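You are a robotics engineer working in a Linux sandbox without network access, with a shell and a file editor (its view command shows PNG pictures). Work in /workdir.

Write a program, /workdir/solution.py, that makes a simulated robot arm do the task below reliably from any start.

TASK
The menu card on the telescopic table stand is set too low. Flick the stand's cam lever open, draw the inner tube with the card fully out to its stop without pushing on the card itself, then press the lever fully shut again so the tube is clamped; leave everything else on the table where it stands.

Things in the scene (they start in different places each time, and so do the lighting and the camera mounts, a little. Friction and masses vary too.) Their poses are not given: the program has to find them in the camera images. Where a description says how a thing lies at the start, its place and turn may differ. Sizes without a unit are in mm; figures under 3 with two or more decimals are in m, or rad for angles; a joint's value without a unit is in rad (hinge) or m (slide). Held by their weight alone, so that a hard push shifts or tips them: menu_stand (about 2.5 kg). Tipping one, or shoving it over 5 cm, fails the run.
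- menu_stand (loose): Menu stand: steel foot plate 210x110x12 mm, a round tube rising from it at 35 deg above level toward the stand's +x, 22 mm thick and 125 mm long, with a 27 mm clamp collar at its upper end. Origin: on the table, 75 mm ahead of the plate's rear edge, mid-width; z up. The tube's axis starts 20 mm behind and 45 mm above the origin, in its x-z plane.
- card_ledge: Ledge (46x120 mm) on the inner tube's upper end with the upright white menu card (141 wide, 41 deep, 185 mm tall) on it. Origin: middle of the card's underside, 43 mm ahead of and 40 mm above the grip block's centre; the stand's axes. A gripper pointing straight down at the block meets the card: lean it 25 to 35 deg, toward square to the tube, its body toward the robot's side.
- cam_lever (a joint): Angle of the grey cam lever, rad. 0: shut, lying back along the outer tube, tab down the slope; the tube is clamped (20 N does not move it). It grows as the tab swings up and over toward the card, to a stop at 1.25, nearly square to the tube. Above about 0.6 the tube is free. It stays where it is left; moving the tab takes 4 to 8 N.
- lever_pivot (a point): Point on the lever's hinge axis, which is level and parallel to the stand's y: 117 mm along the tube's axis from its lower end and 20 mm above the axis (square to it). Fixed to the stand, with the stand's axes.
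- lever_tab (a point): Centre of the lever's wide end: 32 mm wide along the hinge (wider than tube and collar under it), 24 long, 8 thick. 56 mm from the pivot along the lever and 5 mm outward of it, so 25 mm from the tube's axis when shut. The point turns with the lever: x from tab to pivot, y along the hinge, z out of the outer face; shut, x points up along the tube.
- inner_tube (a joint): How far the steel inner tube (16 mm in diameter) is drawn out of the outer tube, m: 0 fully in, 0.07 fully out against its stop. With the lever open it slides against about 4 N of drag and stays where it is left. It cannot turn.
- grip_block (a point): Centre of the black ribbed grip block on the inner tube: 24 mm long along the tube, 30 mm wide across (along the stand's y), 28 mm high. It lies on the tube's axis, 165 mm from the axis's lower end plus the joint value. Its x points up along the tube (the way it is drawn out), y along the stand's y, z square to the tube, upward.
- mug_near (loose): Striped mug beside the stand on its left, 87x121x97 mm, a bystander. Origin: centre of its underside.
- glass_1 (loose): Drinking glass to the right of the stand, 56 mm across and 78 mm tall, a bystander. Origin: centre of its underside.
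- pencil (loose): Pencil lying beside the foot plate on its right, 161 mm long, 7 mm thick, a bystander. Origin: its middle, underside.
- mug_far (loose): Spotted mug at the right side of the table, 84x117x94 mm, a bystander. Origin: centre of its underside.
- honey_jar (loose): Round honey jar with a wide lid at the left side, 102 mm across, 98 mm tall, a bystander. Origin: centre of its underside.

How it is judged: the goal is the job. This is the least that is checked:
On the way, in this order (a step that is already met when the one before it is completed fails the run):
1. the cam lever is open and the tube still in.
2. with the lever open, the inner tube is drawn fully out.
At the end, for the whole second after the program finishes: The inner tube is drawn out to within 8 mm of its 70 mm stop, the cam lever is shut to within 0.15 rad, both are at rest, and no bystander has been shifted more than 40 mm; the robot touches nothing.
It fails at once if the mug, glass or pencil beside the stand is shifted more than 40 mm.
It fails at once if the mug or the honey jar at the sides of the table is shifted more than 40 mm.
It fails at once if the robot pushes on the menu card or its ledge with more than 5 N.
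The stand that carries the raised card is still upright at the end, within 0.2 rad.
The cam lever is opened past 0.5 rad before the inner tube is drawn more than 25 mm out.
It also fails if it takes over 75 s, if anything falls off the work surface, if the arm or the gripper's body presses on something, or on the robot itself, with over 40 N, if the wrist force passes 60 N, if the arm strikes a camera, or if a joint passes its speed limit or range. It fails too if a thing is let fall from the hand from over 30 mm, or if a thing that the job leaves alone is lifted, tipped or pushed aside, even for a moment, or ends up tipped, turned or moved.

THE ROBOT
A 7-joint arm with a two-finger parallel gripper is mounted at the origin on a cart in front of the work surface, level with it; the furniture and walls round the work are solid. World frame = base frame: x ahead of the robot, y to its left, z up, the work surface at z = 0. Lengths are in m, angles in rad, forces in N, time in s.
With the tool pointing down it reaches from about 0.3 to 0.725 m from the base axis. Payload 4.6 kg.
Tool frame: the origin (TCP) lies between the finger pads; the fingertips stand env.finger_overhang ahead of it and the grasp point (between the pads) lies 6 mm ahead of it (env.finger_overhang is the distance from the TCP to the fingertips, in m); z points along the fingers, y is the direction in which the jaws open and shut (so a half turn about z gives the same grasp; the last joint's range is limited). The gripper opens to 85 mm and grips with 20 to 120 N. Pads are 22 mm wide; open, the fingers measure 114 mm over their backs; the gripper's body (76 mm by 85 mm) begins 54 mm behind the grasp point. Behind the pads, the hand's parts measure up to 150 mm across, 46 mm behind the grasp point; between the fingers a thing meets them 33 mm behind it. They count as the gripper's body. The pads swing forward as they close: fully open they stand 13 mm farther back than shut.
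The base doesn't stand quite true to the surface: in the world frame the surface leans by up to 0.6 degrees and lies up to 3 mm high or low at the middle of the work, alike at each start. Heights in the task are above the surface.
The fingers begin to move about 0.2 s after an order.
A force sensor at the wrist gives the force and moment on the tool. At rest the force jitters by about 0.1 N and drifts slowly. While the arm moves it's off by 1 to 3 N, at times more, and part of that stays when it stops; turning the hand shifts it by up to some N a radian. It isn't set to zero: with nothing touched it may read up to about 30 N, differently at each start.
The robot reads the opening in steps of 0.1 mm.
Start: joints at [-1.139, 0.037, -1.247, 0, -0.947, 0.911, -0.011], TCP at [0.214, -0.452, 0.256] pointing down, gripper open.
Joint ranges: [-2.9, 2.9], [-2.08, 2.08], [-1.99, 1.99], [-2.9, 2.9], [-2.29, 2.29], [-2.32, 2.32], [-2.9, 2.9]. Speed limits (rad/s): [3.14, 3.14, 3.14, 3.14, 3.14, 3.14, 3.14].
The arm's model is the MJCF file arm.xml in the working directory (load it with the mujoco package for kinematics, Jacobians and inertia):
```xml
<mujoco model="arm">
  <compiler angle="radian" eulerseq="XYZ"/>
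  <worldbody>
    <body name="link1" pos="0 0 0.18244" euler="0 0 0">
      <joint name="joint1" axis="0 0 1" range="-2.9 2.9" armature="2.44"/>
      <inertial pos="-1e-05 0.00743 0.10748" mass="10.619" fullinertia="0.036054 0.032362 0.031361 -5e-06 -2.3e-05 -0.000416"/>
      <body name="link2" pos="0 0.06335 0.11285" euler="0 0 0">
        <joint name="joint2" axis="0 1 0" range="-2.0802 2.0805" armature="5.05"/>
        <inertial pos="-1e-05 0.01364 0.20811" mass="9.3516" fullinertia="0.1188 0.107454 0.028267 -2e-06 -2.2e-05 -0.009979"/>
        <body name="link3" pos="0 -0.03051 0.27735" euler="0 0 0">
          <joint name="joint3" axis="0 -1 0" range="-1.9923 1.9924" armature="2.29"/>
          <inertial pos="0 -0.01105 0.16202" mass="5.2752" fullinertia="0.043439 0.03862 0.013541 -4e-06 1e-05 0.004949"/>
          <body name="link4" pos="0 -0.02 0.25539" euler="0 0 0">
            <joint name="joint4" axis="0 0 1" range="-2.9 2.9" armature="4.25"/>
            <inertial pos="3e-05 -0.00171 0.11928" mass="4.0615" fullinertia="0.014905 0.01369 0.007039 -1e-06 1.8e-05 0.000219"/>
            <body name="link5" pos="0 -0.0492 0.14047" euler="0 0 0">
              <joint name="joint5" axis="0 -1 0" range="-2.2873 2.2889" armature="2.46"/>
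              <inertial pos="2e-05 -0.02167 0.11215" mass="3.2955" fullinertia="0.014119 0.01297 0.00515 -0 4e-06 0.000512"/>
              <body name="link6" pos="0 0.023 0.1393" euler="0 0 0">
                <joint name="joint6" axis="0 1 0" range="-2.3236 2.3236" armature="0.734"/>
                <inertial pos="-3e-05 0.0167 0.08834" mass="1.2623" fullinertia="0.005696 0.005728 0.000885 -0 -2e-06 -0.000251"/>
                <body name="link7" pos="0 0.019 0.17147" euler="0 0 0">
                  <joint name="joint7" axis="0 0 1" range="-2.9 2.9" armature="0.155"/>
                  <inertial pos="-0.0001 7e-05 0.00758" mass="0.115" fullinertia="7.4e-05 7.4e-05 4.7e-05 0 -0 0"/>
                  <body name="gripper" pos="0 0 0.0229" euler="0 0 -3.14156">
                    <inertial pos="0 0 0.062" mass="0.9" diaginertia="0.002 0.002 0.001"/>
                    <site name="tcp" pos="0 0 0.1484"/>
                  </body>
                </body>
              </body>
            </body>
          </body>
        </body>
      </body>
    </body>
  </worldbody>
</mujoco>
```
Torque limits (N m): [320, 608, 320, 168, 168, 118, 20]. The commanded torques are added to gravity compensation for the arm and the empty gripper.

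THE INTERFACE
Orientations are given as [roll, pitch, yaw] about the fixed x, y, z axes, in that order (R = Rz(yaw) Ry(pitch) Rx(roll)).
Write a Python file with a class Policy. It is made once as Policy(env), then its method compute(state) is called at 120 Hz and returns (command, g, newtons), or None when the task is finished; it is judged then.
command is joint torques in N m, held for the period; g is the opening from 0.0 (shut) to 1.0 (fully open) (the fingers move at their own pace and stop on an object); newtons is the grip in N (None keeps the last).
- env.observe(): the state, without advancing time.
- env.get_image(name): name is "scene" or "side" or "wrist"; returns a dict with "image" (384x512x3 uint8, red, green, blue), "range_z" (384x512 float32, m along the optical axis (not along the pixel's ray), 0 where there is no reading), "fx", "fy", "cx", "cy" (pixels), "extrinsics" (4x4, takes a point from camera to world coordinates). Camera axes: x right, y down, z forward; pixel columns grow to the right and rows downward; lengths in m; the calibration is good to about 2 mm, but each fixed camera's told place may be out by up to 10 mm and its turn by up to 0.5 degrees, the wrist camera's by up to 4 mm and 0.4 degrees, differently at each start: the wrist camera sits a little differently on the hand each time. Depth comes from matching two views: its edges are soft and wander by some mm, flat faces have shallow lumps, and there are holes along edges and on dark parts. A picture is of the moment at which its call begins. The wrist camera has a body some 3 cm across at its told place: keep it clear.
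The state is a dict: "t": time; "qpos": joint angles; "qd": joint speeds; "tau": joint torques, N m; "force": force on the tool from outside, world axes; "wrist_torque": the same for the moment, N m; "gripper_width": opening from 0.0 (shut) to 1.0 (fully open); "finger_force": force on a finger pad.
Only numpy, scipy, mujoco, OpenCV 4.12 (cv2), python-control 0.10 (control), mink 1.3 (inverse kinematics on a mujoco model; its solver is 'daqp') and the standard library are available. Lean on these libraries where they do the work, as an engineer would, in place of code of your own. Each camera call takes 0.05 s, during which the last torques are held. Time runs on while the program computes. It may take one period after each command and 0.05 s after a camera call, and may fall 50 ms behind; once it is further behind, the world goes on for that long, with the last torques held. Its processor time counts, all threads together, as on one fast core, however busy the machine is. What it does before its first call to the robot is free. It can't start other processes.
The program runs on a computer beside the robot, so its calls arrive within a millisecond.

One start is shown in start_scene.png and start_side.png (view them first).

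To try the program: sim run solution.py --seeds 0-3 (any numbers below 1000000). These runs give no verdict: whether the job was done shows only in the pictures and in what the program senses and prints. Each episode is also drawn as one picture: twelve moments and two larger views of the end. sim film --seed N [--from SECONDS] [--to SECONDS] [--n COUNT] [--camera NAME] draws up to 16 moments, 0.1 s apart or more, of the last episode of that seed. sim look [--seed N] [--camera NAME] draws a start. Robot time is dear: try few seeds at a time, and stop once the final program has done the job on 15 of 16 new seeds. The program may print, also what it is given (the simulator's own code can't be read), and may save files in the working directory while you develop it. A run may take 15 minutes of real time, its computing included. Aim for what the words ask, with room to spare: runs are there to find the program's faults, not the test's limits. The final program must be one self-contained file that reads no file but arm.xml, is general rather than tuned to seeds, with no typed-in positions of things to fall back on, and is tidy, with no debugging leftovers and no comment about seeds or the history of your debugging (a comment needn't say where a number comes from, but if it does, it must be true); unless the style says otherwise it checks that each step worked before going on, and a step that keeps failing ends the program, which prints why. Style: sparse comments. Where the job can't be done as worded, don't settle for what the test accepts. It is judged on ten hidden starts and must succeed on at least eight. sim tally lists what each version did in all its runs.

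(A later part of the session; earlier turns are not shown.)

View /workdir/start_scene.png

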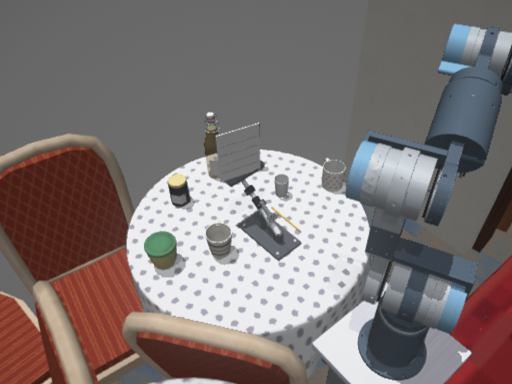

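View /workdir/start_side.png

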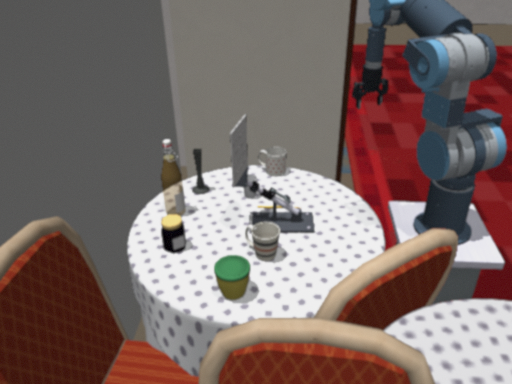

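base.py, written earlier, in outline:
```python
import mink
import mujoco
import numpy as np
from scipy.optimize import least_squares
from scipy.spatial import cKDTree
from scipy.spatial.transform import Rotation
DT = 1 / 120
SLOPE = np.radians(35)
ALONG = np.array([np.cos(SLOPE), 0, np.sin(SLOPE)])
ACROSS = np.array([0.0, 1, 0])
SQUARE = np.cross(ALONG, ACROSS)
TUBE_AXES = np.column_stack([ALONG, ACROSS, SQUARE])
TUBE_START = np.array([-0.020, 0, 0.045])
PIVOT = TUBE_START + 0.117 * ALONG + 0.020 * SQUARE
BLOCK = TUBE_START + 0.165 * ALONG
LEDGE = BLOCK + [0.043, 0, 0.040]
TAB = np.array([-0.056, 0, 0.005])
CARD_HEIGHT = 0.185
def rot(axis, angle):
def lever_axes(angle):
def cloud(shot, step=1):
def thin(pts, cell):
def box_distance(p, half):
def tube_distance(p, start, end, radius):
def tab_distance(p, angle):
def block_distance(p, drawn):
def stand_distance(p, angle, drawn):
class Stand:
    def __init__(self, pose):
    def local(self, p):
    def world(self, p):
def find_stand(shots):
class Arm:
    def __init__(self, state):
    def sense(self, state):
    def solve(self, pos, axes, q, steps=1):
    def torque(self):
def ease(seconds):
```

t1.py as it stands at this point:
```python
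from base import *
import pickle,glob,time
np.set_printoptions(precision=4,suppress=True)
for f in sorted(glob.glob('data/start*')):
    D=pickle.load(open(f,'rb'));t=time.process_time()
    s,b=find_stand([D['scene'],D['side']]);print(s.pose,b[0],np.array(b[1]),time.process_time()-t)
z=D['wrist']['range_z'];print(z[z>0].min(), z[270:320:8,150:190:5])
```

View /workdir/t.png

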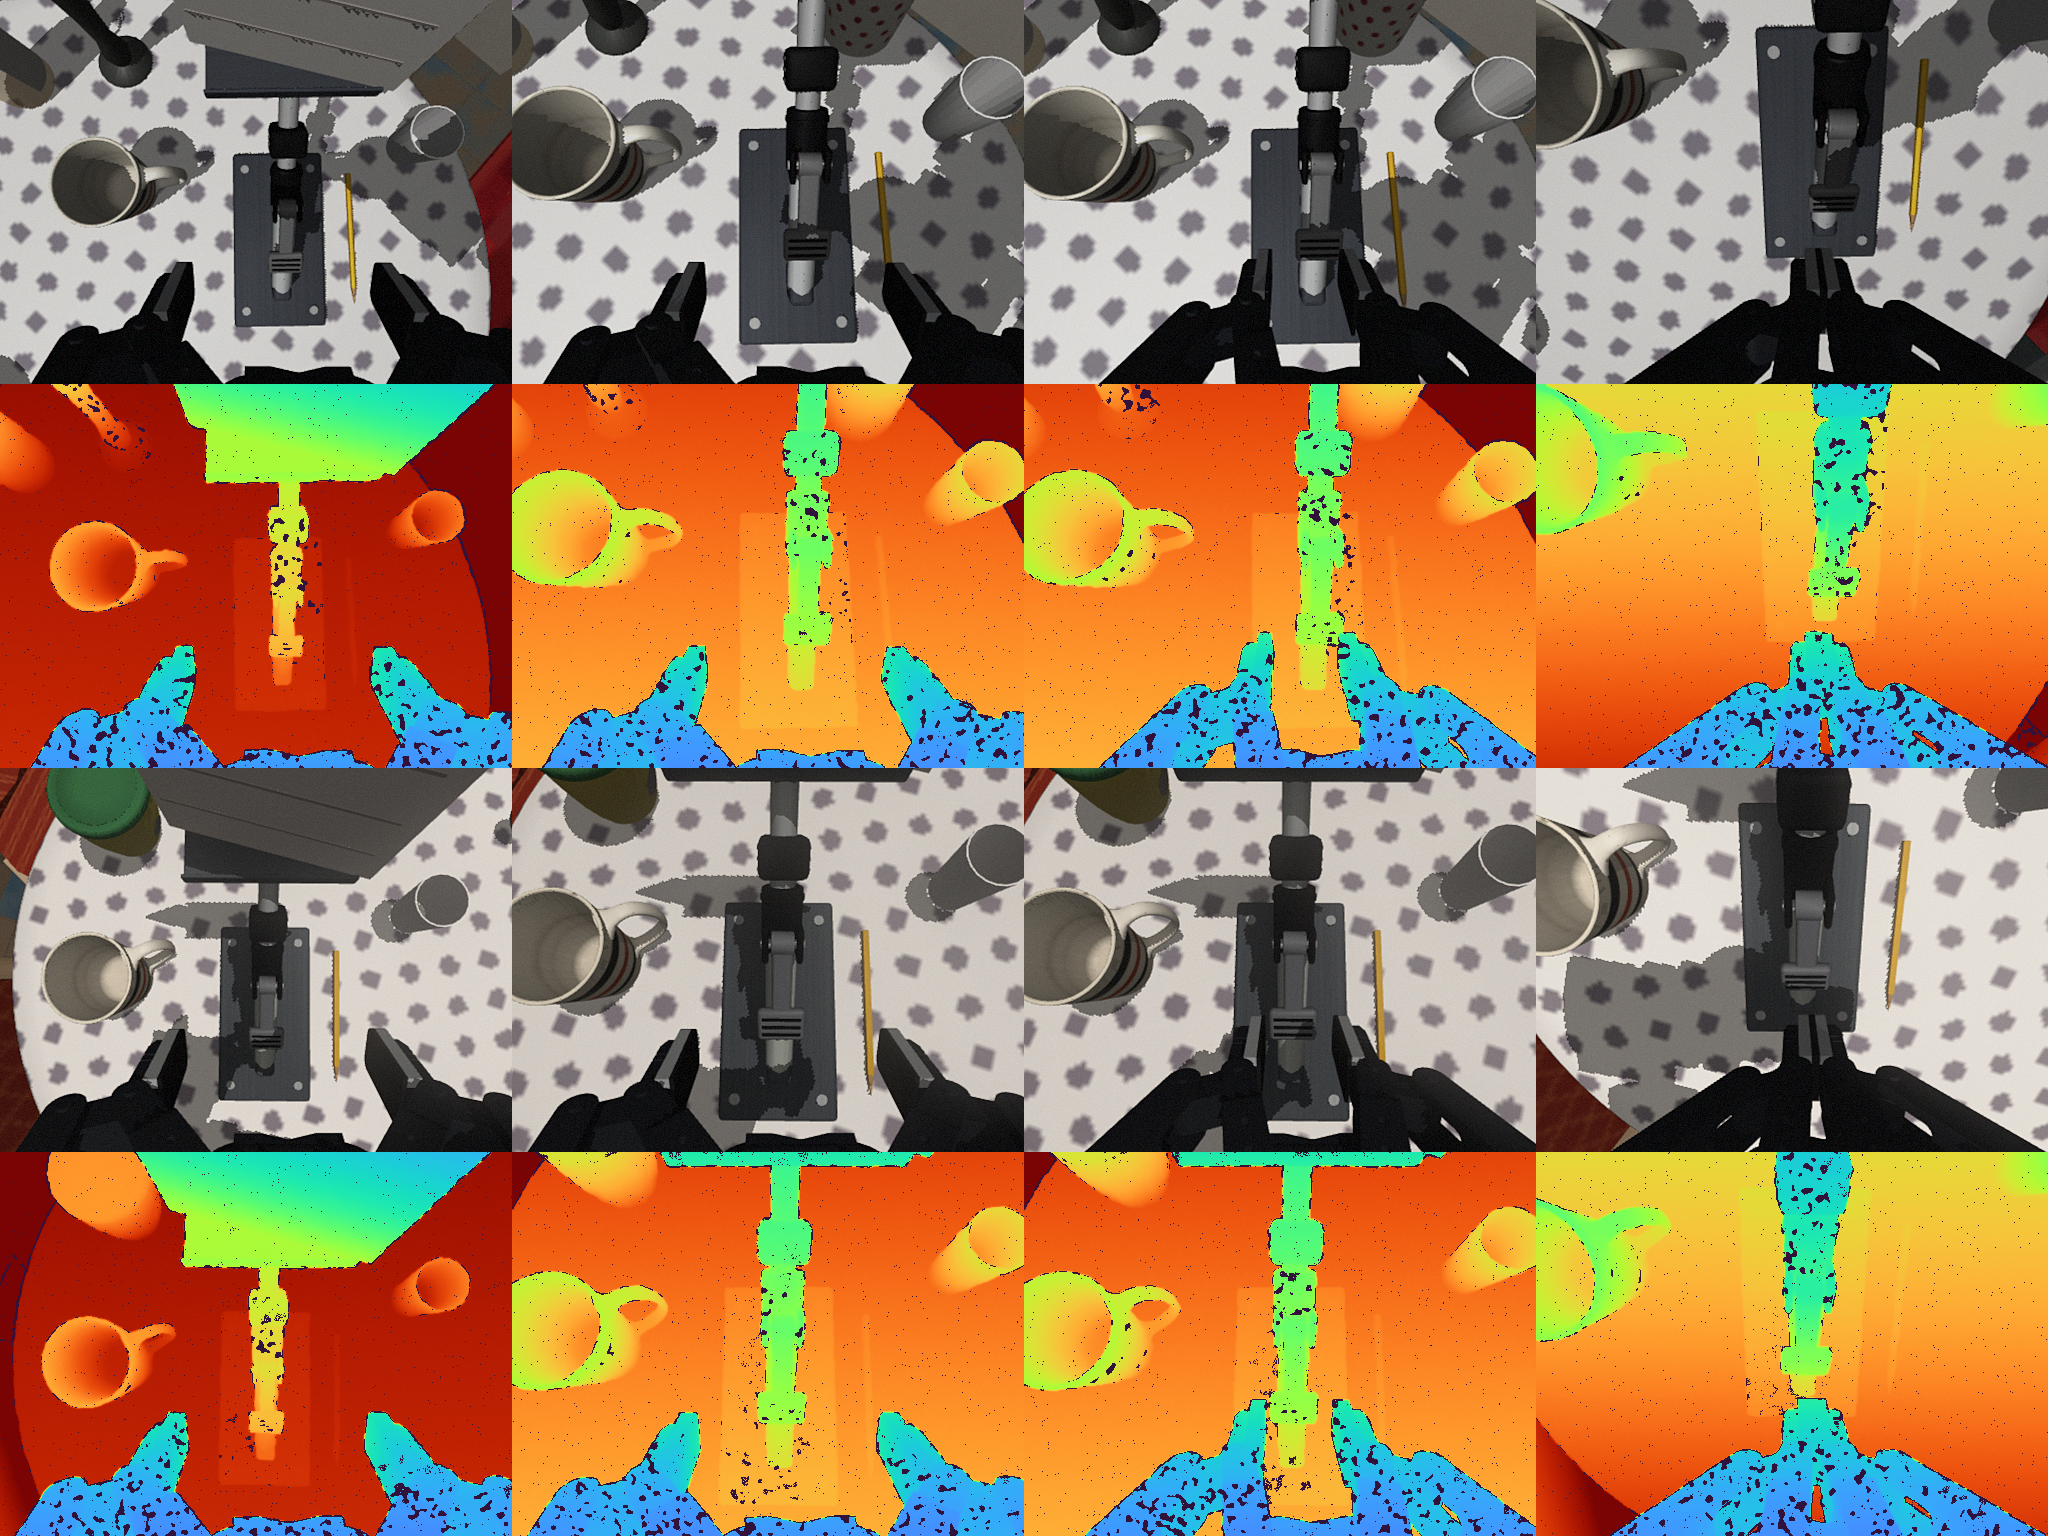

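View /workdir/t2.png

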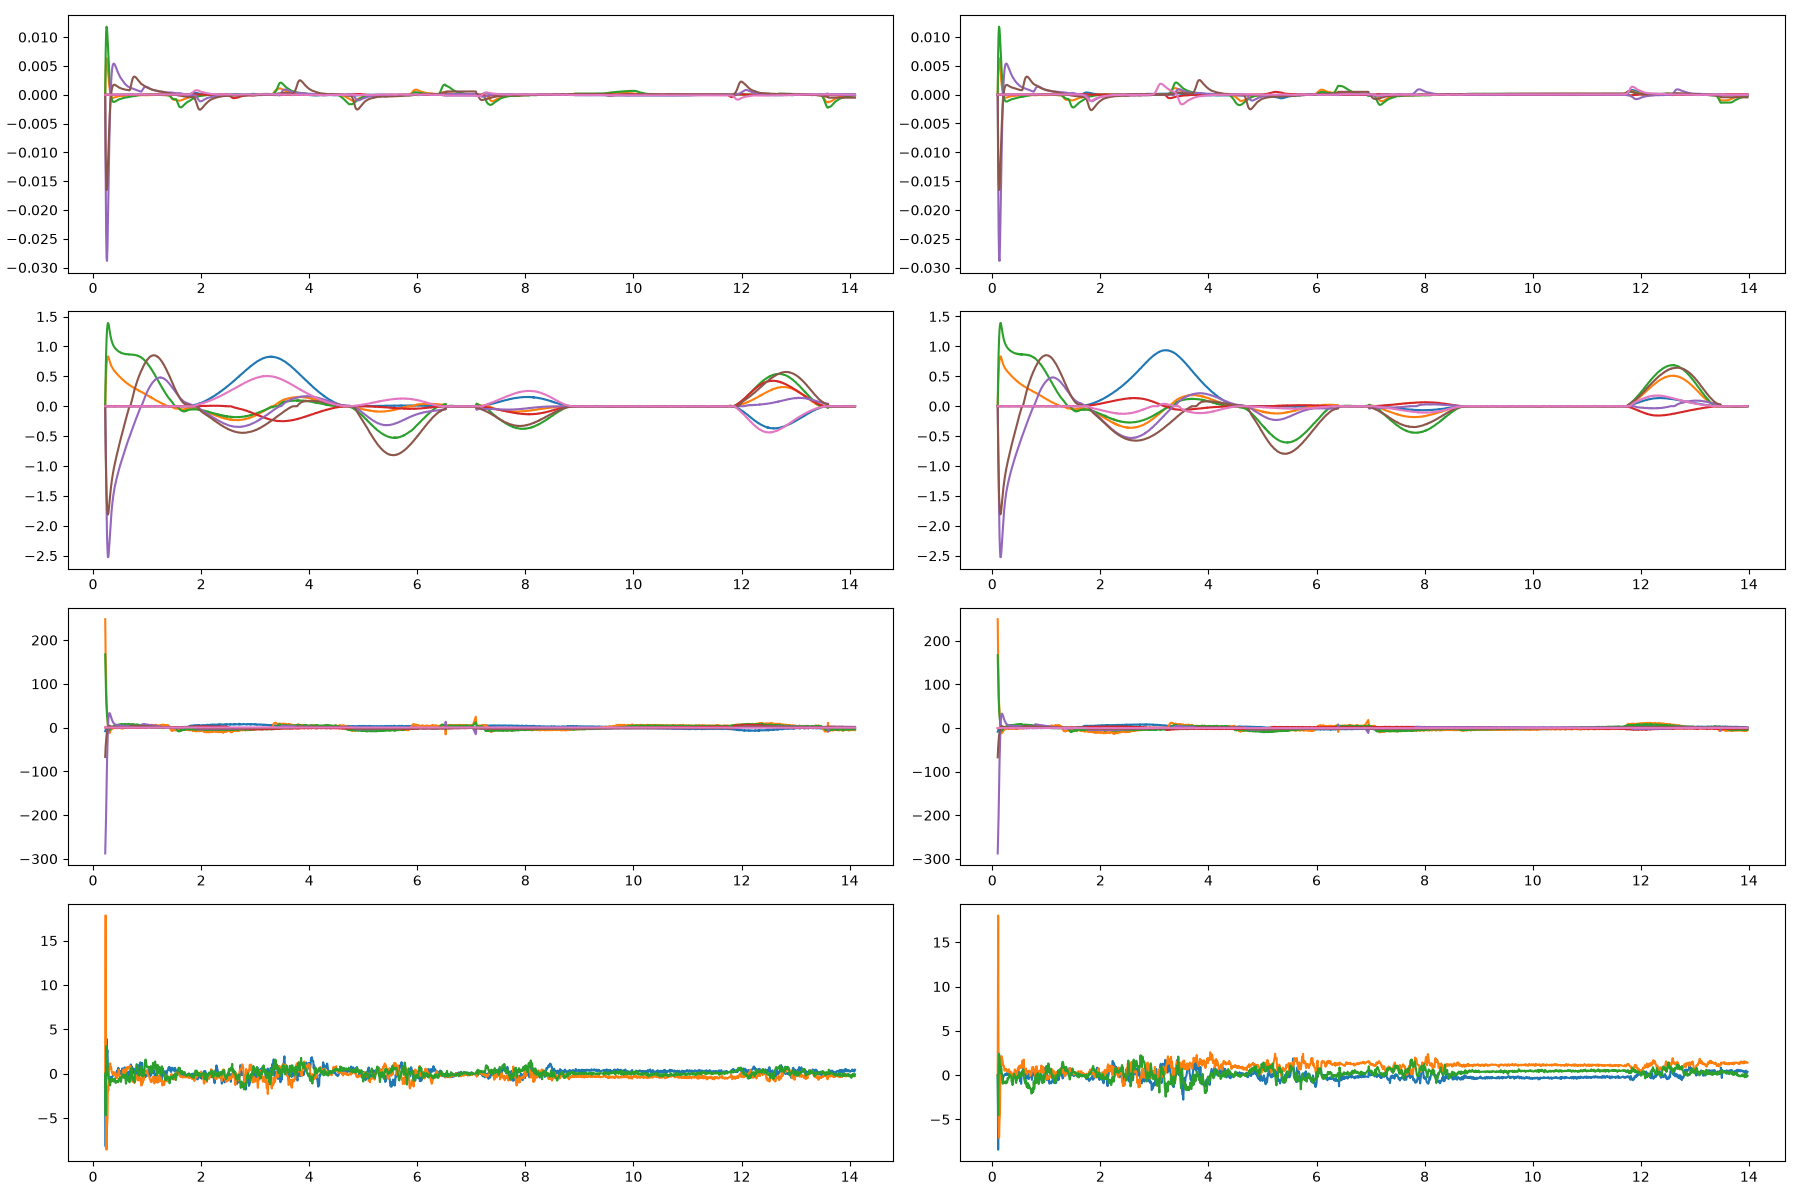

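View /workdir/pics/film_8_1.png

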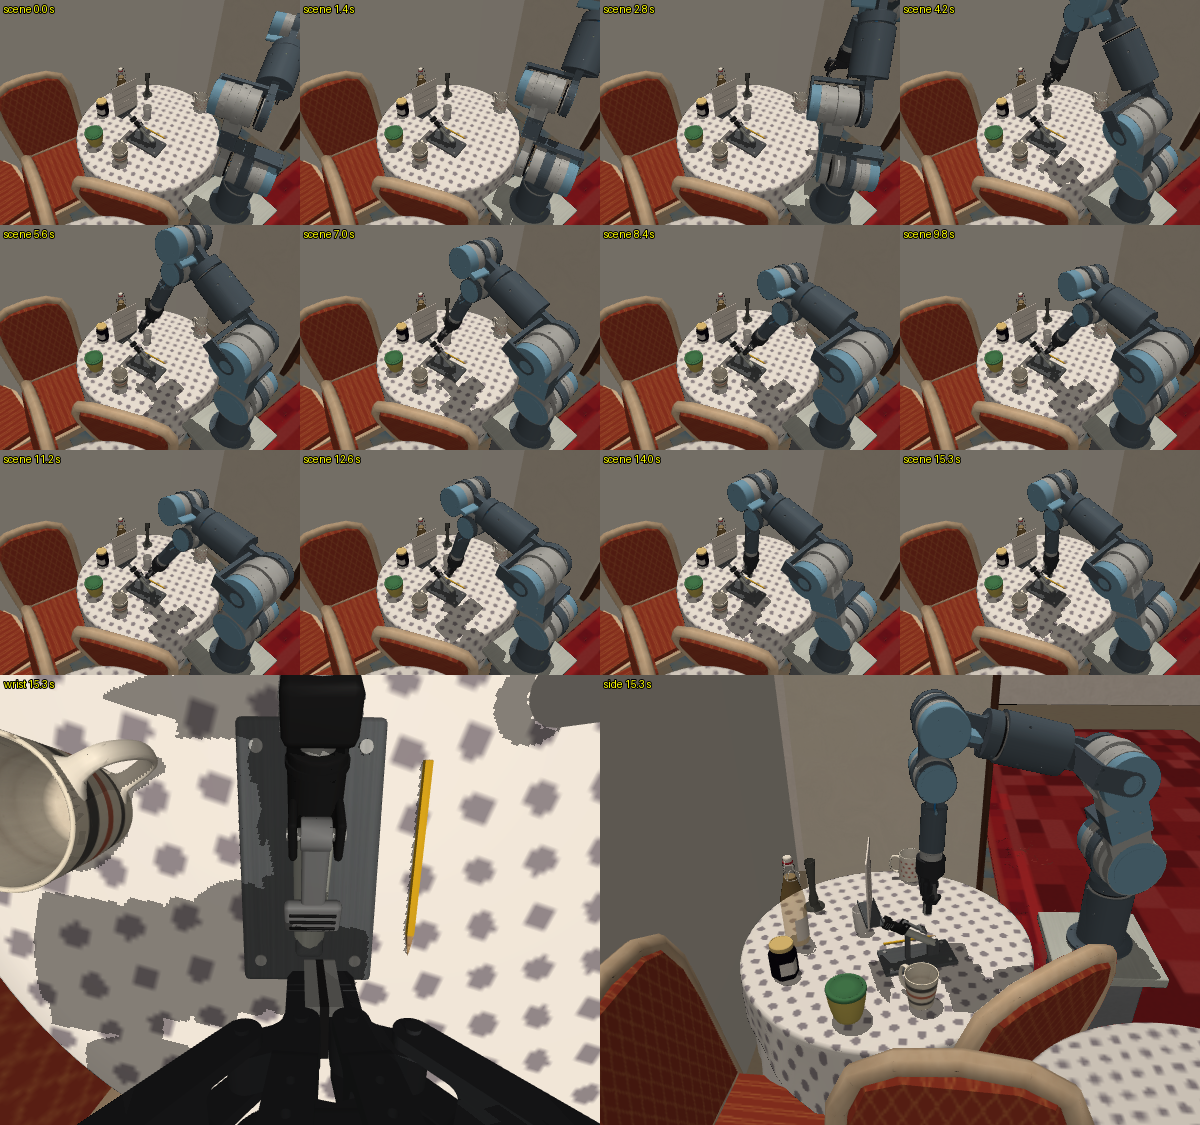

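```bash
cd /workdir; cat > v3.py <<'E'
from base import *
import pickle,glob,cv2,time, matplotlib.pyplot as plt
np.set_printoptions(precision=4,suppress=True)
fig,ax=plt.subplots(4,2,figsize=(20,20))
for i,f in enumerate(sorted(glob.glob('data/p2*'))):
    pose,shots,log=pickle.load(open(f,'rb'));print(pose)
    for j,sh in enumerate(shots):
        S=Stand(pose);P=cloud(sh);l=S.local(P)
        tb=np.median(l[(abs(l[:,2])<.01)&(np.hypot(l[:,0],l[:,1])<.15),2])
        k=(abs(l[:,1])<.065)&(l[:,2]>tb+.006)&(l[:,0]>-.09)&(l[:,0]<.2);P=P[k]
        p=thin(P,.003);p=p[stand_distance(S.local(p),0,0)<.015]
        r=least_squares(lambda x:stand_distance(Stand(x).local(p),0,0),pose,loss='cauchy',f_scale=.0015)
        print(j,r.x,tb,len(p),r.nfev)
        l=Stand(r.x).local(P);t=(l-TUBE_START)@TUBE_AXES*1000
        if j==i:
            k=(abs(t[:,1])<20)&(t[:,2]<60)&(t[:,2]>-30);ax[0,i].scatter(t[k,0],t[k,2],c=abs(t[k,1]),s=2)
            k=(t[:,2]<60)&(t[:,2]>-20);ax[1,i].scatter(t[k,0],t[k,1],c=t[k,2],s=3,cmap='turbo')
            k=l[:,2]<.02;ax[2,i].scatter(l[k,0],l[k,1],c=l[k,2],s=3,cmap='turbo')
        if j==2:
            h=(cloud(sh)-sh['tcp'])@sh['axes']*1000;k=(h[:,2]<32)&(abs(h[:,0])<45)
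            ax[3,i].scatter(h[k,1],h[k,2],c=h[k,0],s=2,cmap='turbo',vmin=-15,vmax=25);print(sh['w'])
for a in ax.flat:a.set_aspect('equal');a.grid()
plt.tight_layout();plt.savefig('t.png',dpi=90)
E
python v3.py
```

View /workdir/t.png

```text
[ 0.5259 -0.0934  0.     -0.845 ]
0 [ 0.5177 -0.1064 -0.0036 -0.8273] -0.003350431609443899 4436 13
1 [ 0.5181 -0.1064 -0.0036 -0.8292] -0.0031430885299085776 4853 11
2 [ 0.5184 -0.1062 -0.0035 -0.8328] -0.003174682710105514 4381 13
0.40018735362997654
3 [ 0.5172 -0.1055 -0.0029 -0.8279] -0.0023352776960444133 4788 14
[0.502  0.0894 0.     0.3241]
0 [ 0.4972  0.0917 -0.0028  0.3157] -0.002041895293225015 5115 10
1 [ 0.4975  0.0916 -0.0028  0.3192] -0.0018135709041769141 5664 9
2 [ 0.4976  0.0917 -0.0027  0.3191] -0.0019503245693965885 4899 10
0.40018735362997654
3 [ 0.4972  0.0917 -0.0023  0.3169] -0.001642111246920874 4532 9
```

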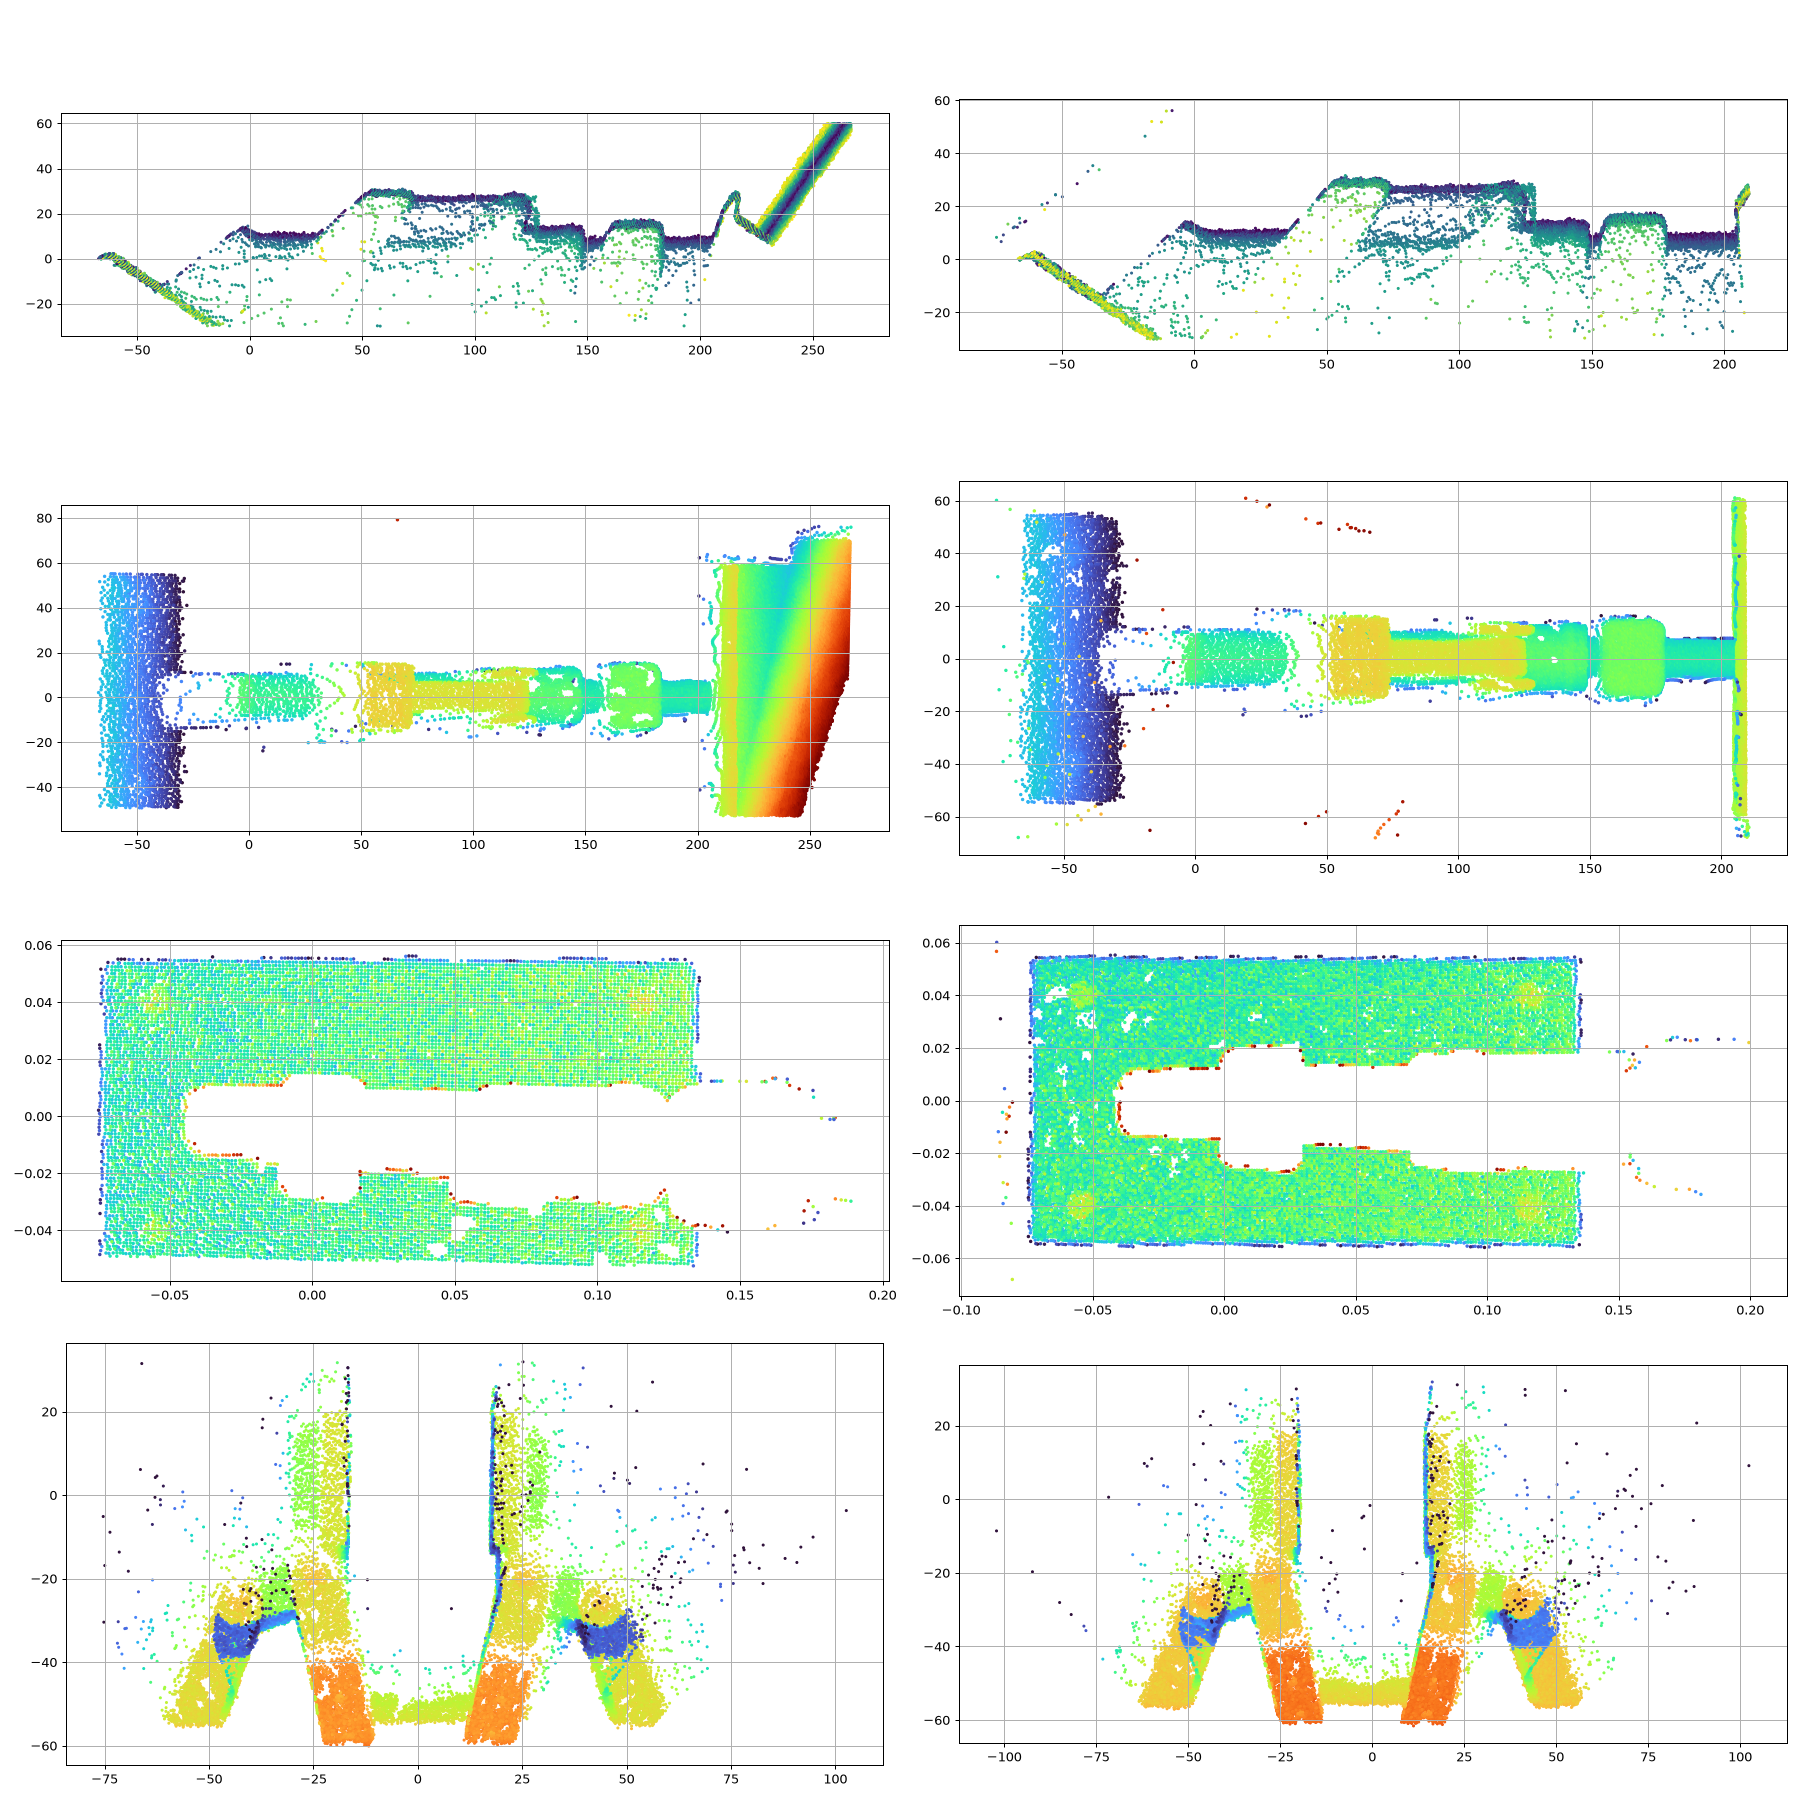

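```bash
cd /workdir; cat > solution.py <<'E'
"""Raise the menu card: open the stand's cam lever, draw the tube out, press the lever shut."""
from collections import Counter

import mink
import mujoco
import numpy as np
from scipy.optimize import least_squares
from scipy.spatial import cKDTree
from scipy.spatial.transform import Rotation

DT = 1 / 120

# The stand, in its own frame.
SLOPE = np.radians(35)
ALONG = np.array([np.cos(SLOPE), 0, np.sin(SLOPE)])
ACROSS = np.array([0.0, 1, 0])
SQUARE = np.cross(ALONG, ACROSS)
TUBE_AXES = np.column_stack([ALONG, ACROSS, SQUARE])
TUBE_START = np.array([-0.020, 0, 0.045])
PIVOT = TUBE_START + 0.117 * ALONG + 0.020 * SQUARE
BLOCK = TUBE_START + 0.165 * ALONG
LEDGE = BLOCK + [0.043, 0, 0.040]
STROKE = 0.070

# Points on the lever, from the pivot in the lever's axes.
TAB = np.array([-0.056, 0, 0.005])
TAB_FACE = np.array([-0.054, 0, 0.009])

# Leans tip the hand's body away from the card; the wrist camera is on the card's side.
VIEW_POINT, VIEW_LEAN = np.array([0.030, 0, 0.240]), np.radians(25)
TAB_LEAN_LOW, TAB_LEAN_HIGH = np.radians(29), np.radians(2)
BLOCK_LEAN = np.radians(40)
TRANSIT_HEIGHT = 0.43

JAW_SPAN, PAD_HALF_WIDTH = 0.085, 0.011
JAWS_READY = 0.65
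GRIP_FORCE, PRESS_FORCE, STOP_FORCE, BLOCKED_FORCE = 30.0, 15.0, 3.5, 22.0

LEVER_GOAL, LEVER_FREE, LEVER_SHUT = 0.94, 0.75, 0.06
TUBE_OUT = STROKE - 0.004
ATTEMPTS = 3
LAST_STEP_START = 62.0


class Failure(Exception):
    pass


def rot(axis, angle):
    return Rotation.from_euler(axis, angle).as_matrix()


def lever_axes(angle):
    return rot("y", angle - SLOPE)


def ease(seconds):
    t = np.linspace(0, 1, max(2, round(seconds / DT)) + 1)[1:]
    return t ** 3 * (10 - 15 * t + 6 * t * t)


def cloud(shot):
    v, u = np.nonzero(shot["range_z"])
    z = shot["range_z"][v, u]
    pts = np.column_stack([(u - shot["cx"]) / shot["fx"] * z, (v - shot["cy"]) / shot["fy"] * z, z])
    pose = np.asarray(shot["extrinsics"])
    return pts @ pose[:3, :3].T + pose[:3, 3]


def thin(pts, cell):
    keys = np.floor(pts / cell).astype(np.int64) @ [1 << 40, 1 << 20, 1]
    _, group, count = np.unique(keys, return_inverse=True, return_counts=True)
    return np.column_stack([np.bincount(group, column) / count for column in pts.T])


def box_distance(pts, half):
    d = np.abs(pts) - half
    return np.linalg.norm(np.maximum(d, 0), axis=1) + np.minimum(d.max(axis=1), 0)


def tube_distance(pts, start, end, radius):
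    s, y, n = ((pts - TUBE_START) @ TUBE_AXES).T
    return box_distance(np.column_stack([s - (start + end) / 2, np.hypot(y, n)]),
                        [(end - start) / 2, radius])


def frame_distance(pts):
    return np.min([box_distance(pts - [0.030, 0, 0.006], [0.105, 0.055, 0.006]),
                   tube_distance(pts, 0, 0.125, 0.011),
                   tube_distance(pts, 0.110, 0.149, 0.0135)], axis=0)


def lever_distance(pts, angle):
    pts = (pts - PIVOT) @ lever_axes(angle)
    return np.minimum(box_distance(pts - TAB, [0.012, 0.016, 0.004]),
                      box_distance(pts - [-0.020, 0, 0.003], [0.026, 0.007, 0.0035]))


def slider_distance(pts, drawn):
    pts = pts - drawn * ALONG
    return np.min([tube_distance(pts, 0.070, 0.215, 0.008),
                   box_distance((pts - BLOCK) @ TUBE_AXES, [0.012, 0.015, 0.014]),
                   box_distance(pts - LEDGE - [0, 0, -0.002], [0.023, 0.060, 0.002]),
                   box_distance(pts - LEDGE - [-0.0215, 0, 0.004], [0.0015, 0.060, 0.005])], axis=0)


class Stand:
    """The stand's state: x, y, z, roll, pitch, yaw, lever angle, tube extension."""

    def __init__(self, values):
        self.values = np.array(values, float)
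        self.origin, self.axes = self.values[:3], rot("xyz", self.values[3:6])
        self.angle, self.drawn = self.values[6:]

    def local(self, pts):
        return (pts - self.origin) @ self.axes

    def distance(self, pts):
        pts = self.local(pts)
        return np.min([frame_distance(pts), lever_distance(pts, self.angle),
                       slider_distance(pts, self.drawn)], axis=0)

    def fitted(self, pts, free, scale):
        def varied(x):
            values = self.values.copy()
            values[free] = x
            return Stand(values)

        pts = pts[self.distance(pts) < 6 * scale]
        if len(pts) < 50:
            raise Failure("too little of the stand is in view")
        return varied(least_squares(lambda x: varied(x).distance(pts), self.values[free],
                                    loss="cauchy", f_scale=scale, x_scale="jac", max_nfev=20).x)

    def hand_pose(self, point, lean, reach=0.0):
        """World pose of the tool that puts a point of the stand `reach` ahead of the TCP."""
        axes = self.axes @ rot("y", -lean) @ np.diag([1.0, -1, -1])
        return self.origin + self.axes @ point - reach * axes[:, 2], axes


def find_stand(shots):
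    """Rough place of the stand in the fixed cameras, by matching the tube and the card."""
    clouds = []
    for pts in map(cloud, shots):
        x, y, z = pts.T
        pts = pts[(x > 0.2) & (np.hypot(x, y) < 0.95) & (z > -0.03) & (z < 0.4)]
        pts[:, 2] -= np.median(pts[pts[:, 2] < 0.03, 2])
        clouds.append(pts[pts[:, 2] > 0.03])
    pts = thin(np.vstack(clouds), 0.004)
    ridge = [TUBE_START + s * ALONG + 0.014 * SQUARE for s in np.linspace(0.01, 0.18, 20)]
    card = [LEDGE + [0, y, z] for y in (-0.04, 0, 0.04) for z in (0.01, 0.06, 0.11, 0.16)]
    template = np.array(ridge + card)
    spots = thin(pts[np.abs(pts[:, 2] - LEDGE[2] - 0.15) < 0.02] * [1, 1, 0], 0.015)
    tree = cKDTree(pts)
    best, best_cost = None, 0.009
    for yaw in np.radians(np.arange(-120, 121, 5)):
        axes = rot("z", yaw)
        origins = spots - LEDGE[0] * axes[:, 0]
        gaps = tree.query(origins[:, None] + template @ axes.T, distance_upper_bound=0.025)[0]
        cost = np.minimum(gaps, 0.025).mean(axis=1)
        if cost.min(initial=np.inf) < best_cost:
            best, best_cost = Stand([*origins[cost.argmin()], 0, 0, yaw, 0, 0]), cost.min()
    if best is None:
        raise Failure("the fixed cameras show no menu stand")
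    return best.fitted(pts, [0, 1, 5], 0.004)


def camera_offset(pts, jaw_gap):
    """Mounting error of the wrist camera across the tool, from where it sees the pads."""
    x, y, z = pts.T
    pads = (np.abs(z) < 0.010) & (np.abs(x) < 0.020) & (np.abs(np.abs(y) - jaw_gap / 2) < 0.012)
    x, y = x[pads], y[pads]
    faces = [y[(np.abs(x + 0.003) < 0.005) & (side * y > 0)] for side in (-1, 1)]
    if min(map(len, faces)) < 10:
        return np.zeros(3)
    middle = np.mean([np.median(face) for face in faces])
    edges = x[np.abs(np.abs(y - middle) - jaw_gap / 2 - 0.004) < 0.002]
    return np.array([np.median(edges) - PAD_HALF_WIDTH if len(edges) >= 10 else 0, middle, 0])


def measure_stand(pts, guess):
    """Pose, lever angle and tube extension from a close-up cloud."""
    x, y, z = guess.local(pts).T
    near = (x > -0.10) & (x < 0.25) & (np.abs(y) < 0.12)
    table = z[near & (np.abs(y) > 0.08) & (np.abs(z) < 0.015)]
    if len(table) < 50:
        raise Failure("the wrist camera shows no table round the stand")
    pts = thin(pts[near & (np.abs(y) < 0.08) & (z > np.median(table) + 0.009)], 0.004)
    values = guess.values.copy()
    values[2] += np.median(table)
    stand = Stand(values).fitted(pts[::2], [0, 1, 2, 5], 0.003)
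    local = stand.local(pts)
    moving = local[(np.abs(local[:, 1]) < 0.02) & (frame_distance(local) > 0.003)]

    def best(distance, options):
        return min(options, key=lambda v: np.minimum(np.abs(distance(moving, v)), 0.004).sum())

    stand = Stand([*stand.values[:6], best(lever_distance, np.linspace(0, 1.25, 26)),
                   best(slider_distance, np.linspace(0, STROKE, 29))])
    stand = stand.fitted(pts, list(range(8)), 0.0015)
    local = stand.local(pts)
    parts = {"foot": frame_distance(local), "lever": lever_distance(local, stand.angle),
             "inner tube": slider_distance(local, stand.drawn)}
    for name, gaps in parts.items():
        if np.sum(np.abs(gaps) < 0.002) < 40:
            raise Failure(f"the wrist camera cannot make out the stand's {name}")
    return stand


class Arm:
    """Follows a tool pose by differential inverse kinematics and computed torque."""

    BANDWIDTH = 35.0
    MAX_SPEED = 2.0
    WORK_POSTURE = np.array([0, 0, -1.2, 0, -1.6, -0.7, 0])

    def __init__(self, state):
        self.model = mujoco.MjModel.from_xml_path("arm.xml")
        self.model.opt.gravity[:] = 0
        self.data = mujoco.MjData(self.model)
        self.config = mink.Configuration(self.model, np.array(state["qpos"]))
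        self.tool_task = mink.FrameTask("tcp", "site", 1.0, 0.3, lm_damping=1e-2)
        self.posture_task = mink.PostureTask(self.model, 3e-3, gain=0.02)
        self.limits = [mink.ConfigurationLimit(self.model, gain=0.1, min_distance_from_limits=0.05)]
        self.start_posture = self.config.q
        self.blend = iter(ease(2.5))
        self.speed, self.accel, self.integral = np.zeros((3, 7))
        self.sense(state)

    def sense(self, state):
        self.data.qpos[:], self.data.qvel[:] = state["qpos"], state["qd"]
        mujoco.mj_forward(self.model, self.data)
        self.tcp = self.data.site_xpos[0].copy()
        self.axes = self.data.site_xmat[0].reshape(3, 3).copy()

    def torque(self, pos, axes):
        posture = self.WORK_POSTURE.copy()
        posture[0] = np.arctan2(pos[1], pos[0])
        share = next(self.blend, 1.0)
        self.posture_task.set_target(share * posture + (1 - share) * self.start_posture)
        self.tool_task.set_target(
            mink.SE3.from_rotation_and_translation(mink.SO3.from_matrix(axes), pos))
        speed = mink.solve_ik(self.config, [self.tool_task, self.posture_task], DT, "daqp",
                              limits=self.limits)
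        speed /= max(1.0, np.abs(speed).max() / self.MAX_SPEED)
        error = self.config.q - self.data.qpos
        self.config.integrate_inplace(speed, DT)
        self.accel += 0.5 * (np.clip((speed - self.speed) / DT, -10, 10) - self.accel)
        self.speed = speed
        self.integral = np.clip(self.integral + error * DT, -0.002, 0.002)
        w = self.BANDWIDTH
        accel = self.accel + w * w * (error + 5 * self.integral) + 1.6 * w * (speed - self.data.qvel)
        torque = np.zeros(7)
        mujoco.mj_mulM(self.model, self.data, torque, accel)
        return torque + self.data.qfrc_bias


class Policy:
    """Each action is a generator that yields once per control period."""

    def __init__(self, env):
        self.env = env
        self.state = env.observe()
        self.arm = Arm(self.state)
        self.pos, self.axes = self.arm.tcp, self.arm.axes
        self.give = np.zeros(3)
        self.jaws = JAWS_READY
        self.reading = np.array(self.state["force"])
        self.tare = self.reading
        self.stand = None
        self.actions = self.run()

    def compute(self, state):
        self.state = state
        self.arm.sense(state)
        self.reading = self.reading + 0.3 * (state["force"] - self.reading)
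        try:
            next(self.actions)
        except StopIteration:
            return None
        except Failure as why:
            print(f"Giving up: {why}.")
            return None
        return self.arm.torque(self.pos + self.give, self.axes), self.jaws, GRIP_FORCE

    @property
    def force(self):
        return self.reading - self.tare

    def run(self):
        self.stand = find_stand([self.env.get_image(name) for name in ("scene", "side")])
        view, axes = self.stand.hand_pose(VIEW_POINT, VIEW_LEAN)
        yield from self.move([*self.pos[:2], TRANSIT_HEIGHT], self.axes)
        yield from self.move([*view[:2], TRANSIT_HEIGHT], axes)
        yield from self.look()
        tries = Counter()
        while step := self.next_step():
            name = step.__name__.replace("_", " the ")
            tries[name] += 1
            if tries[name] > ATTEMPTS:
                raise Failure(f"could not {name} in {ATTEMPTS} attempts")
            if self.state["t"] > LAST_STEP_START:
                raise Failure(f"no time left to {name}")
            try:
                yield from step()
            except Failure as why:
                print(f"An attempt to {name} stopped: {why}.")
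            yield from self.withdraw()
            yield from self.look()
            print(f"Tried to {name}: lever at {self.stand.angle:.2f} rad, "
                  f"tube {1000 * self.stand.drawn:.1f} mm out.")
        print("Done: the card is raised and the tube clamped.")

    def next_step(self):
        if self.stand.drawn < TUBE_OUT:
            return self.open_lever if self.stand.angle < LEVER_FREE else self.draw_tube
        return self.shut_lever if self.stand.angle > LEVER_SHUT else None

    def look(self):
        self.jaws = JAWS_READY
        yield from self.move(*self.stand.hand_pose(VIEW_POINT, VIEW_LEAN))
        yield from self.set_jaws(JAWS_READY)
        for attempts_left in reversed(range(ATTEMPTS)):
            yield from self.wait(0.3)
            tcp, axes = self.arm.tcp, self.arm.axes
            pts = (cloud(self.env.get_image("wrist")) - tcp) @ axes
            pts -= camera_offset(pts, self.state["gripper_width"] * JAW_SPAN)
            hand = (pts[:, 2] < self.env.finger_overhang + 0.005) & (np.abs(pts[:, 0]) < 0.045)
            try:
                self.stand = measure_stand(pts[~hand] @ axes.T + tcp, self.stand)
                break
            except Failure:
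                if not attempts_left:
                    raise

    def open_lever(self):
        """Turn the hand with the pinched tab, regripping so that it never leans into the card."""
        def pose(angle, lean, reach=0.011):
            return self.stand.hand_pose(PIVOT + lever_axes(angle) @ TAB, lean, reach)

        first = self.stand.angle
        strokes = 2 if LEVER_GOAL - first > TAB_LEAN_LOW - TAB_LEAN_HIGH else 1
        turn = (LEVER_GOAL - first) / strokes
        yield from self.move(*pose(first, TAB_LEAN_LOW, 0.045))
        for start in first + turn * np.arange(strokes):
            yield from self.move(*pose(start, TAB_LEAN_LOW))
            yield from self.pinch("lever's tab", 0.032)
            for swung in turn * ease(2.0):
                self.pos, self.axes = pose(start + swung, TAB_LEAN_LOW - swung)
                yield from self.comply(self.stand.axes @ lever_axes(start + swung)[:, 2])
            yield from self.release()

    def draw_tube(self):
        grasp = BLOCK + self.stand.drawn * ALONG
        yield from self.move(*self.stand.hand_pose(grasp, BLOCK_LEAN, 0.085))
        yield from self.move(*self.stand.hand_pose(grasp, BLOCK_LEAN, 0.011))
        yield from self.pinch("grip block", 0.030)
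        along, start = self.stand.axes @ ALONG, self.pos
        room = STROKE - self.stand.drawn
        quick = max(room - 0.005, 0.0)
        pulls = []
        for travel in quick * ease(0.5 + quick / 0.03):
            self.pos = start + travel * along
            pulls.append(-self.force @ along)
            yield from self.comply(along)
        limit = max(np.median(pulls), 4.0) + STOP_FORCE
        for travel in np.arange(quick, room + 0.005, 0.005 * DT):
            if -self.force @ along > limit:
                return
            self.pos = start + travel * along
            yield from self.comply(along)
        raise Failure("the tube's stop was not felt")

    def shut_lever(self):
        """Push the tab round its arc with the shut fingertips until it bottoms out."""
        def pose(angle):
            lean = np.interp(angle, [0.1, top], [TAB_LEAN_LOW, TAB_LEAN_HIGH])
            return self.stand.hand_pose(PIVOT + lever_axes(angle) @ TAB_FACE, lean,
                                        self.env.finger_overhang)

        top = self.stand.angle + 0.25
        self.jaws = 0.0
        pos, axes = pose(top)
        yield from self.move(pos - 0.015 * axes[:, 2], axes)
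        yield from self.set_jaws(0.0)
        yield from self.move(pos, axes)
        yield from self.zero_force()
        for angle in [*(top + (0.1 - top) * ease(0.5 + 2 * top)), *np.arange(0.1, -0.15, -0.1 * DT)]:
            outward = self.stand.axes @ lever_axes(angle)[:, 2]
            if self.force @ outward > PRESS_FORCE and angle < 0.2:
                yield from self.wait(0.15)
                return
            self.pos, self.axes = pose(angle)
            yield from self.comply(outward)
        raise Failure("the lever's stop was not felt")

    def pinch(self, name, width):
        yield from self.zero_force()
        yield from self.set_jaws(0.0, compliant=True)
        gap = self.state["gripper_width"] * JAW_SPAN
        if abs(gap - width) > 0.004:
            raise Failure(f"the jaws closed to {1000 * gap:.0f} mm, which is not the {name}")

    def release(self):
        yield from self.set_jaws(JAWS_READY, compliant=True)

    def withdraw(self):
        if self.jaws < JAWS_READY and self.state["gripper_width"] > 0.05:
            yield from self.set_jaws(JAWS_READY)
        yield from self.move(self.pos + self.give - 0.07 * self.axes[:, 2], self.axes, guarded=False)

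    def set_jaws(self, opening, compliant=False):
        self.jaws = opening
        widths = []
        for _ in range(round(2.5 / DT)):
            widths.append(self.state["gripper_width"])
            stalled = len(widths) * DT > 0.45 and np.ptp(widths[-18:]) < 0.003
            if stalled or abs(widths[-1] - opening) < 0.015:
                return
            yield from self.comply(np.zeros(3)) if compliant else self.wait(DT)

    def comply(self, driven):
        """One period of giving way to contact in every direction but the driven one."""
        self.guard()
        force = self.force - (self.force @ driven) * driven
        size = np.linalg.norm(force)
        if size > 1.5:
            self.give = np.clip(self.give + 0.001 * DT * force * (1 - 1.5 / size), -0.008, 0.008)
        yield

    def guard(self):
        if np.linalg.norm(self.force) > BLOCKED_FORCE:
            raise Failure(f"the hand met over {BLOCKED_FORCE:.0f} N")

    def move(self, pos, axes, guarded=True):
        start, start_axes = self.pos + self.give, self.axes
        self.pos, self.give, self.tare = start, np.zeros(3), self.reading
        shift = pos - start
        turn = Rotation.from_matrix(axes @ start_axes.T).as_rotvec()
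        for share in ease(0.6 + max(np.linalg.norm(shift) / 0.2, np.linalg.norm(turn) / 0.7)):
            if guarded:
                self.guard()
            self.pos = start + share * shift
            self.axes = Rotation.from_rotvec(share * turn).as_matrix() @ start_axes
            yield

    def zero_force(self):
        yield from self.wait(0.25)
        self.tare = self.reading

    def wait(self, seconds):
        for _ in range(round(seconds / DT)):
            yield
E
cat > devtail.py <<'E'

import pickle as _p, sys as _s
_P=Policy; _co=camera_offset
np.set_printoptions(precision=4,suppress=True,linewidth=150)
def camera_offset(*a):
    r=_co(*a); print('  cam',r*1000); return r
class _Env:
    def __init__(s,e): s.e=e; s.shots=[]; s.finger_overhang=e.finger_overhang; s.observe=e.observe
    def get_image(s,n): r=s.e.get_image(n); s.shots.append(r); return r
class Policy(_P):
    def __init__(s,env): s.log=[]; s.fits=[]; super().__init__(_Env(env))
    def look(s):
        yield from super().look(); print('  fit',round(s.state['t'],1),s.stand.values); s.fits.append((s.stand.values,s.arm.tcp,s.arm.axes))
    def compute(s,st):
        r=super().compute(st)
        s.log.append(dict(st,f=s.force,give=s.give,err=s.pos+s.give-s.arm.tcp,tcp=s.arm.tcp,axes=s.arm.axes))
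        if r is None: _p.dump((s.fits,s.env.shots,s.log),open(f"data/r_{s.fits[0][0][5]:.2f}.pkl","wb"))
        return r
E
cat > t2.py <<'E'
from solution import *
import pickle,glob,time
np.set_printoptions(precision=4,suppress=True,linewidth=150)
for f in sorted(glob.glob('data/start*')):
    D=pickle.load(open(f,'rb'));print(find_stand([D['scene'],D['side']]).values)
for f in sorted(glob.glob('data/p2*')):
    pose,shots,log=pickle.load(open(f,'rb'))
    for sh in shots[:3]:
        t=time.time();p=(cloud(sh)-sh['tcp'])@sh['axes'];o=camera_offset(p,sh['w']*.085)
        print(o*1000,measure_stand(cloud(sh),Stand([*pose[:3],0,0,pose[3],0,0])).values,time.time()-t)
E
python t2.py
```

```text
[ 0.4715 -0.05    0.      0.      0.      0.0699  0.      0.    ]
[ 0.5279 -0.097   0.      0.      0.     -0.8429  0.      0.    ]
[0.5049 0.0915 0.     0.     0.     0.3079 0.     0.    ]
[ 0.5086 -0.0433  0.      0.      0.     -0.3545  0.      0.    ]
[ 0.4334  0.1375  0.      0.      0.     -0.059   0.      0.    ]
[ 0.5633  0.043   0.      0.      0.     -0.5791  0.      0.    ]
[-2.7599  0.5984  0.    ] [ 0.5177 -0.1057 -0.0041  0.0007 -0.003  -0.8305 -0.0061  0.0074] 0.5428614616394043
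[-2.876   0.5885  0.    ] [ 0.5178 -0.1057 -0.0041  0.0007 -0.0033 -0.8322 -0.0109  0.0068] 0.6117334365844727
[-2.7519  0.5231  0.    ] [ 0.518  -0.1057 -0.0041  0.0009 -0.0031 -0.8329 -0.0071  0.0065] 0.472914457321167
[-1.235  -2.6068  0.    ] [ 0.4978  0.0918 -0.003  -0.0055 -0.0057  0.3139 -0.0054  0.002 ] 0.48489856719970703
[-1.3095 -2.662   0.    ] [ 0.498   0.0919 -0.0032 -0.0056 -0.0061  0.3115 -0.0049  0.0015] 0.48649144172668457
[-1.2887 -2.7603  0.    ] [ 0.4979  0.0917 -0.0031 -0.0061 -0.0052  0.3141 -0.007   0.0014] 0.5028221607208252
```

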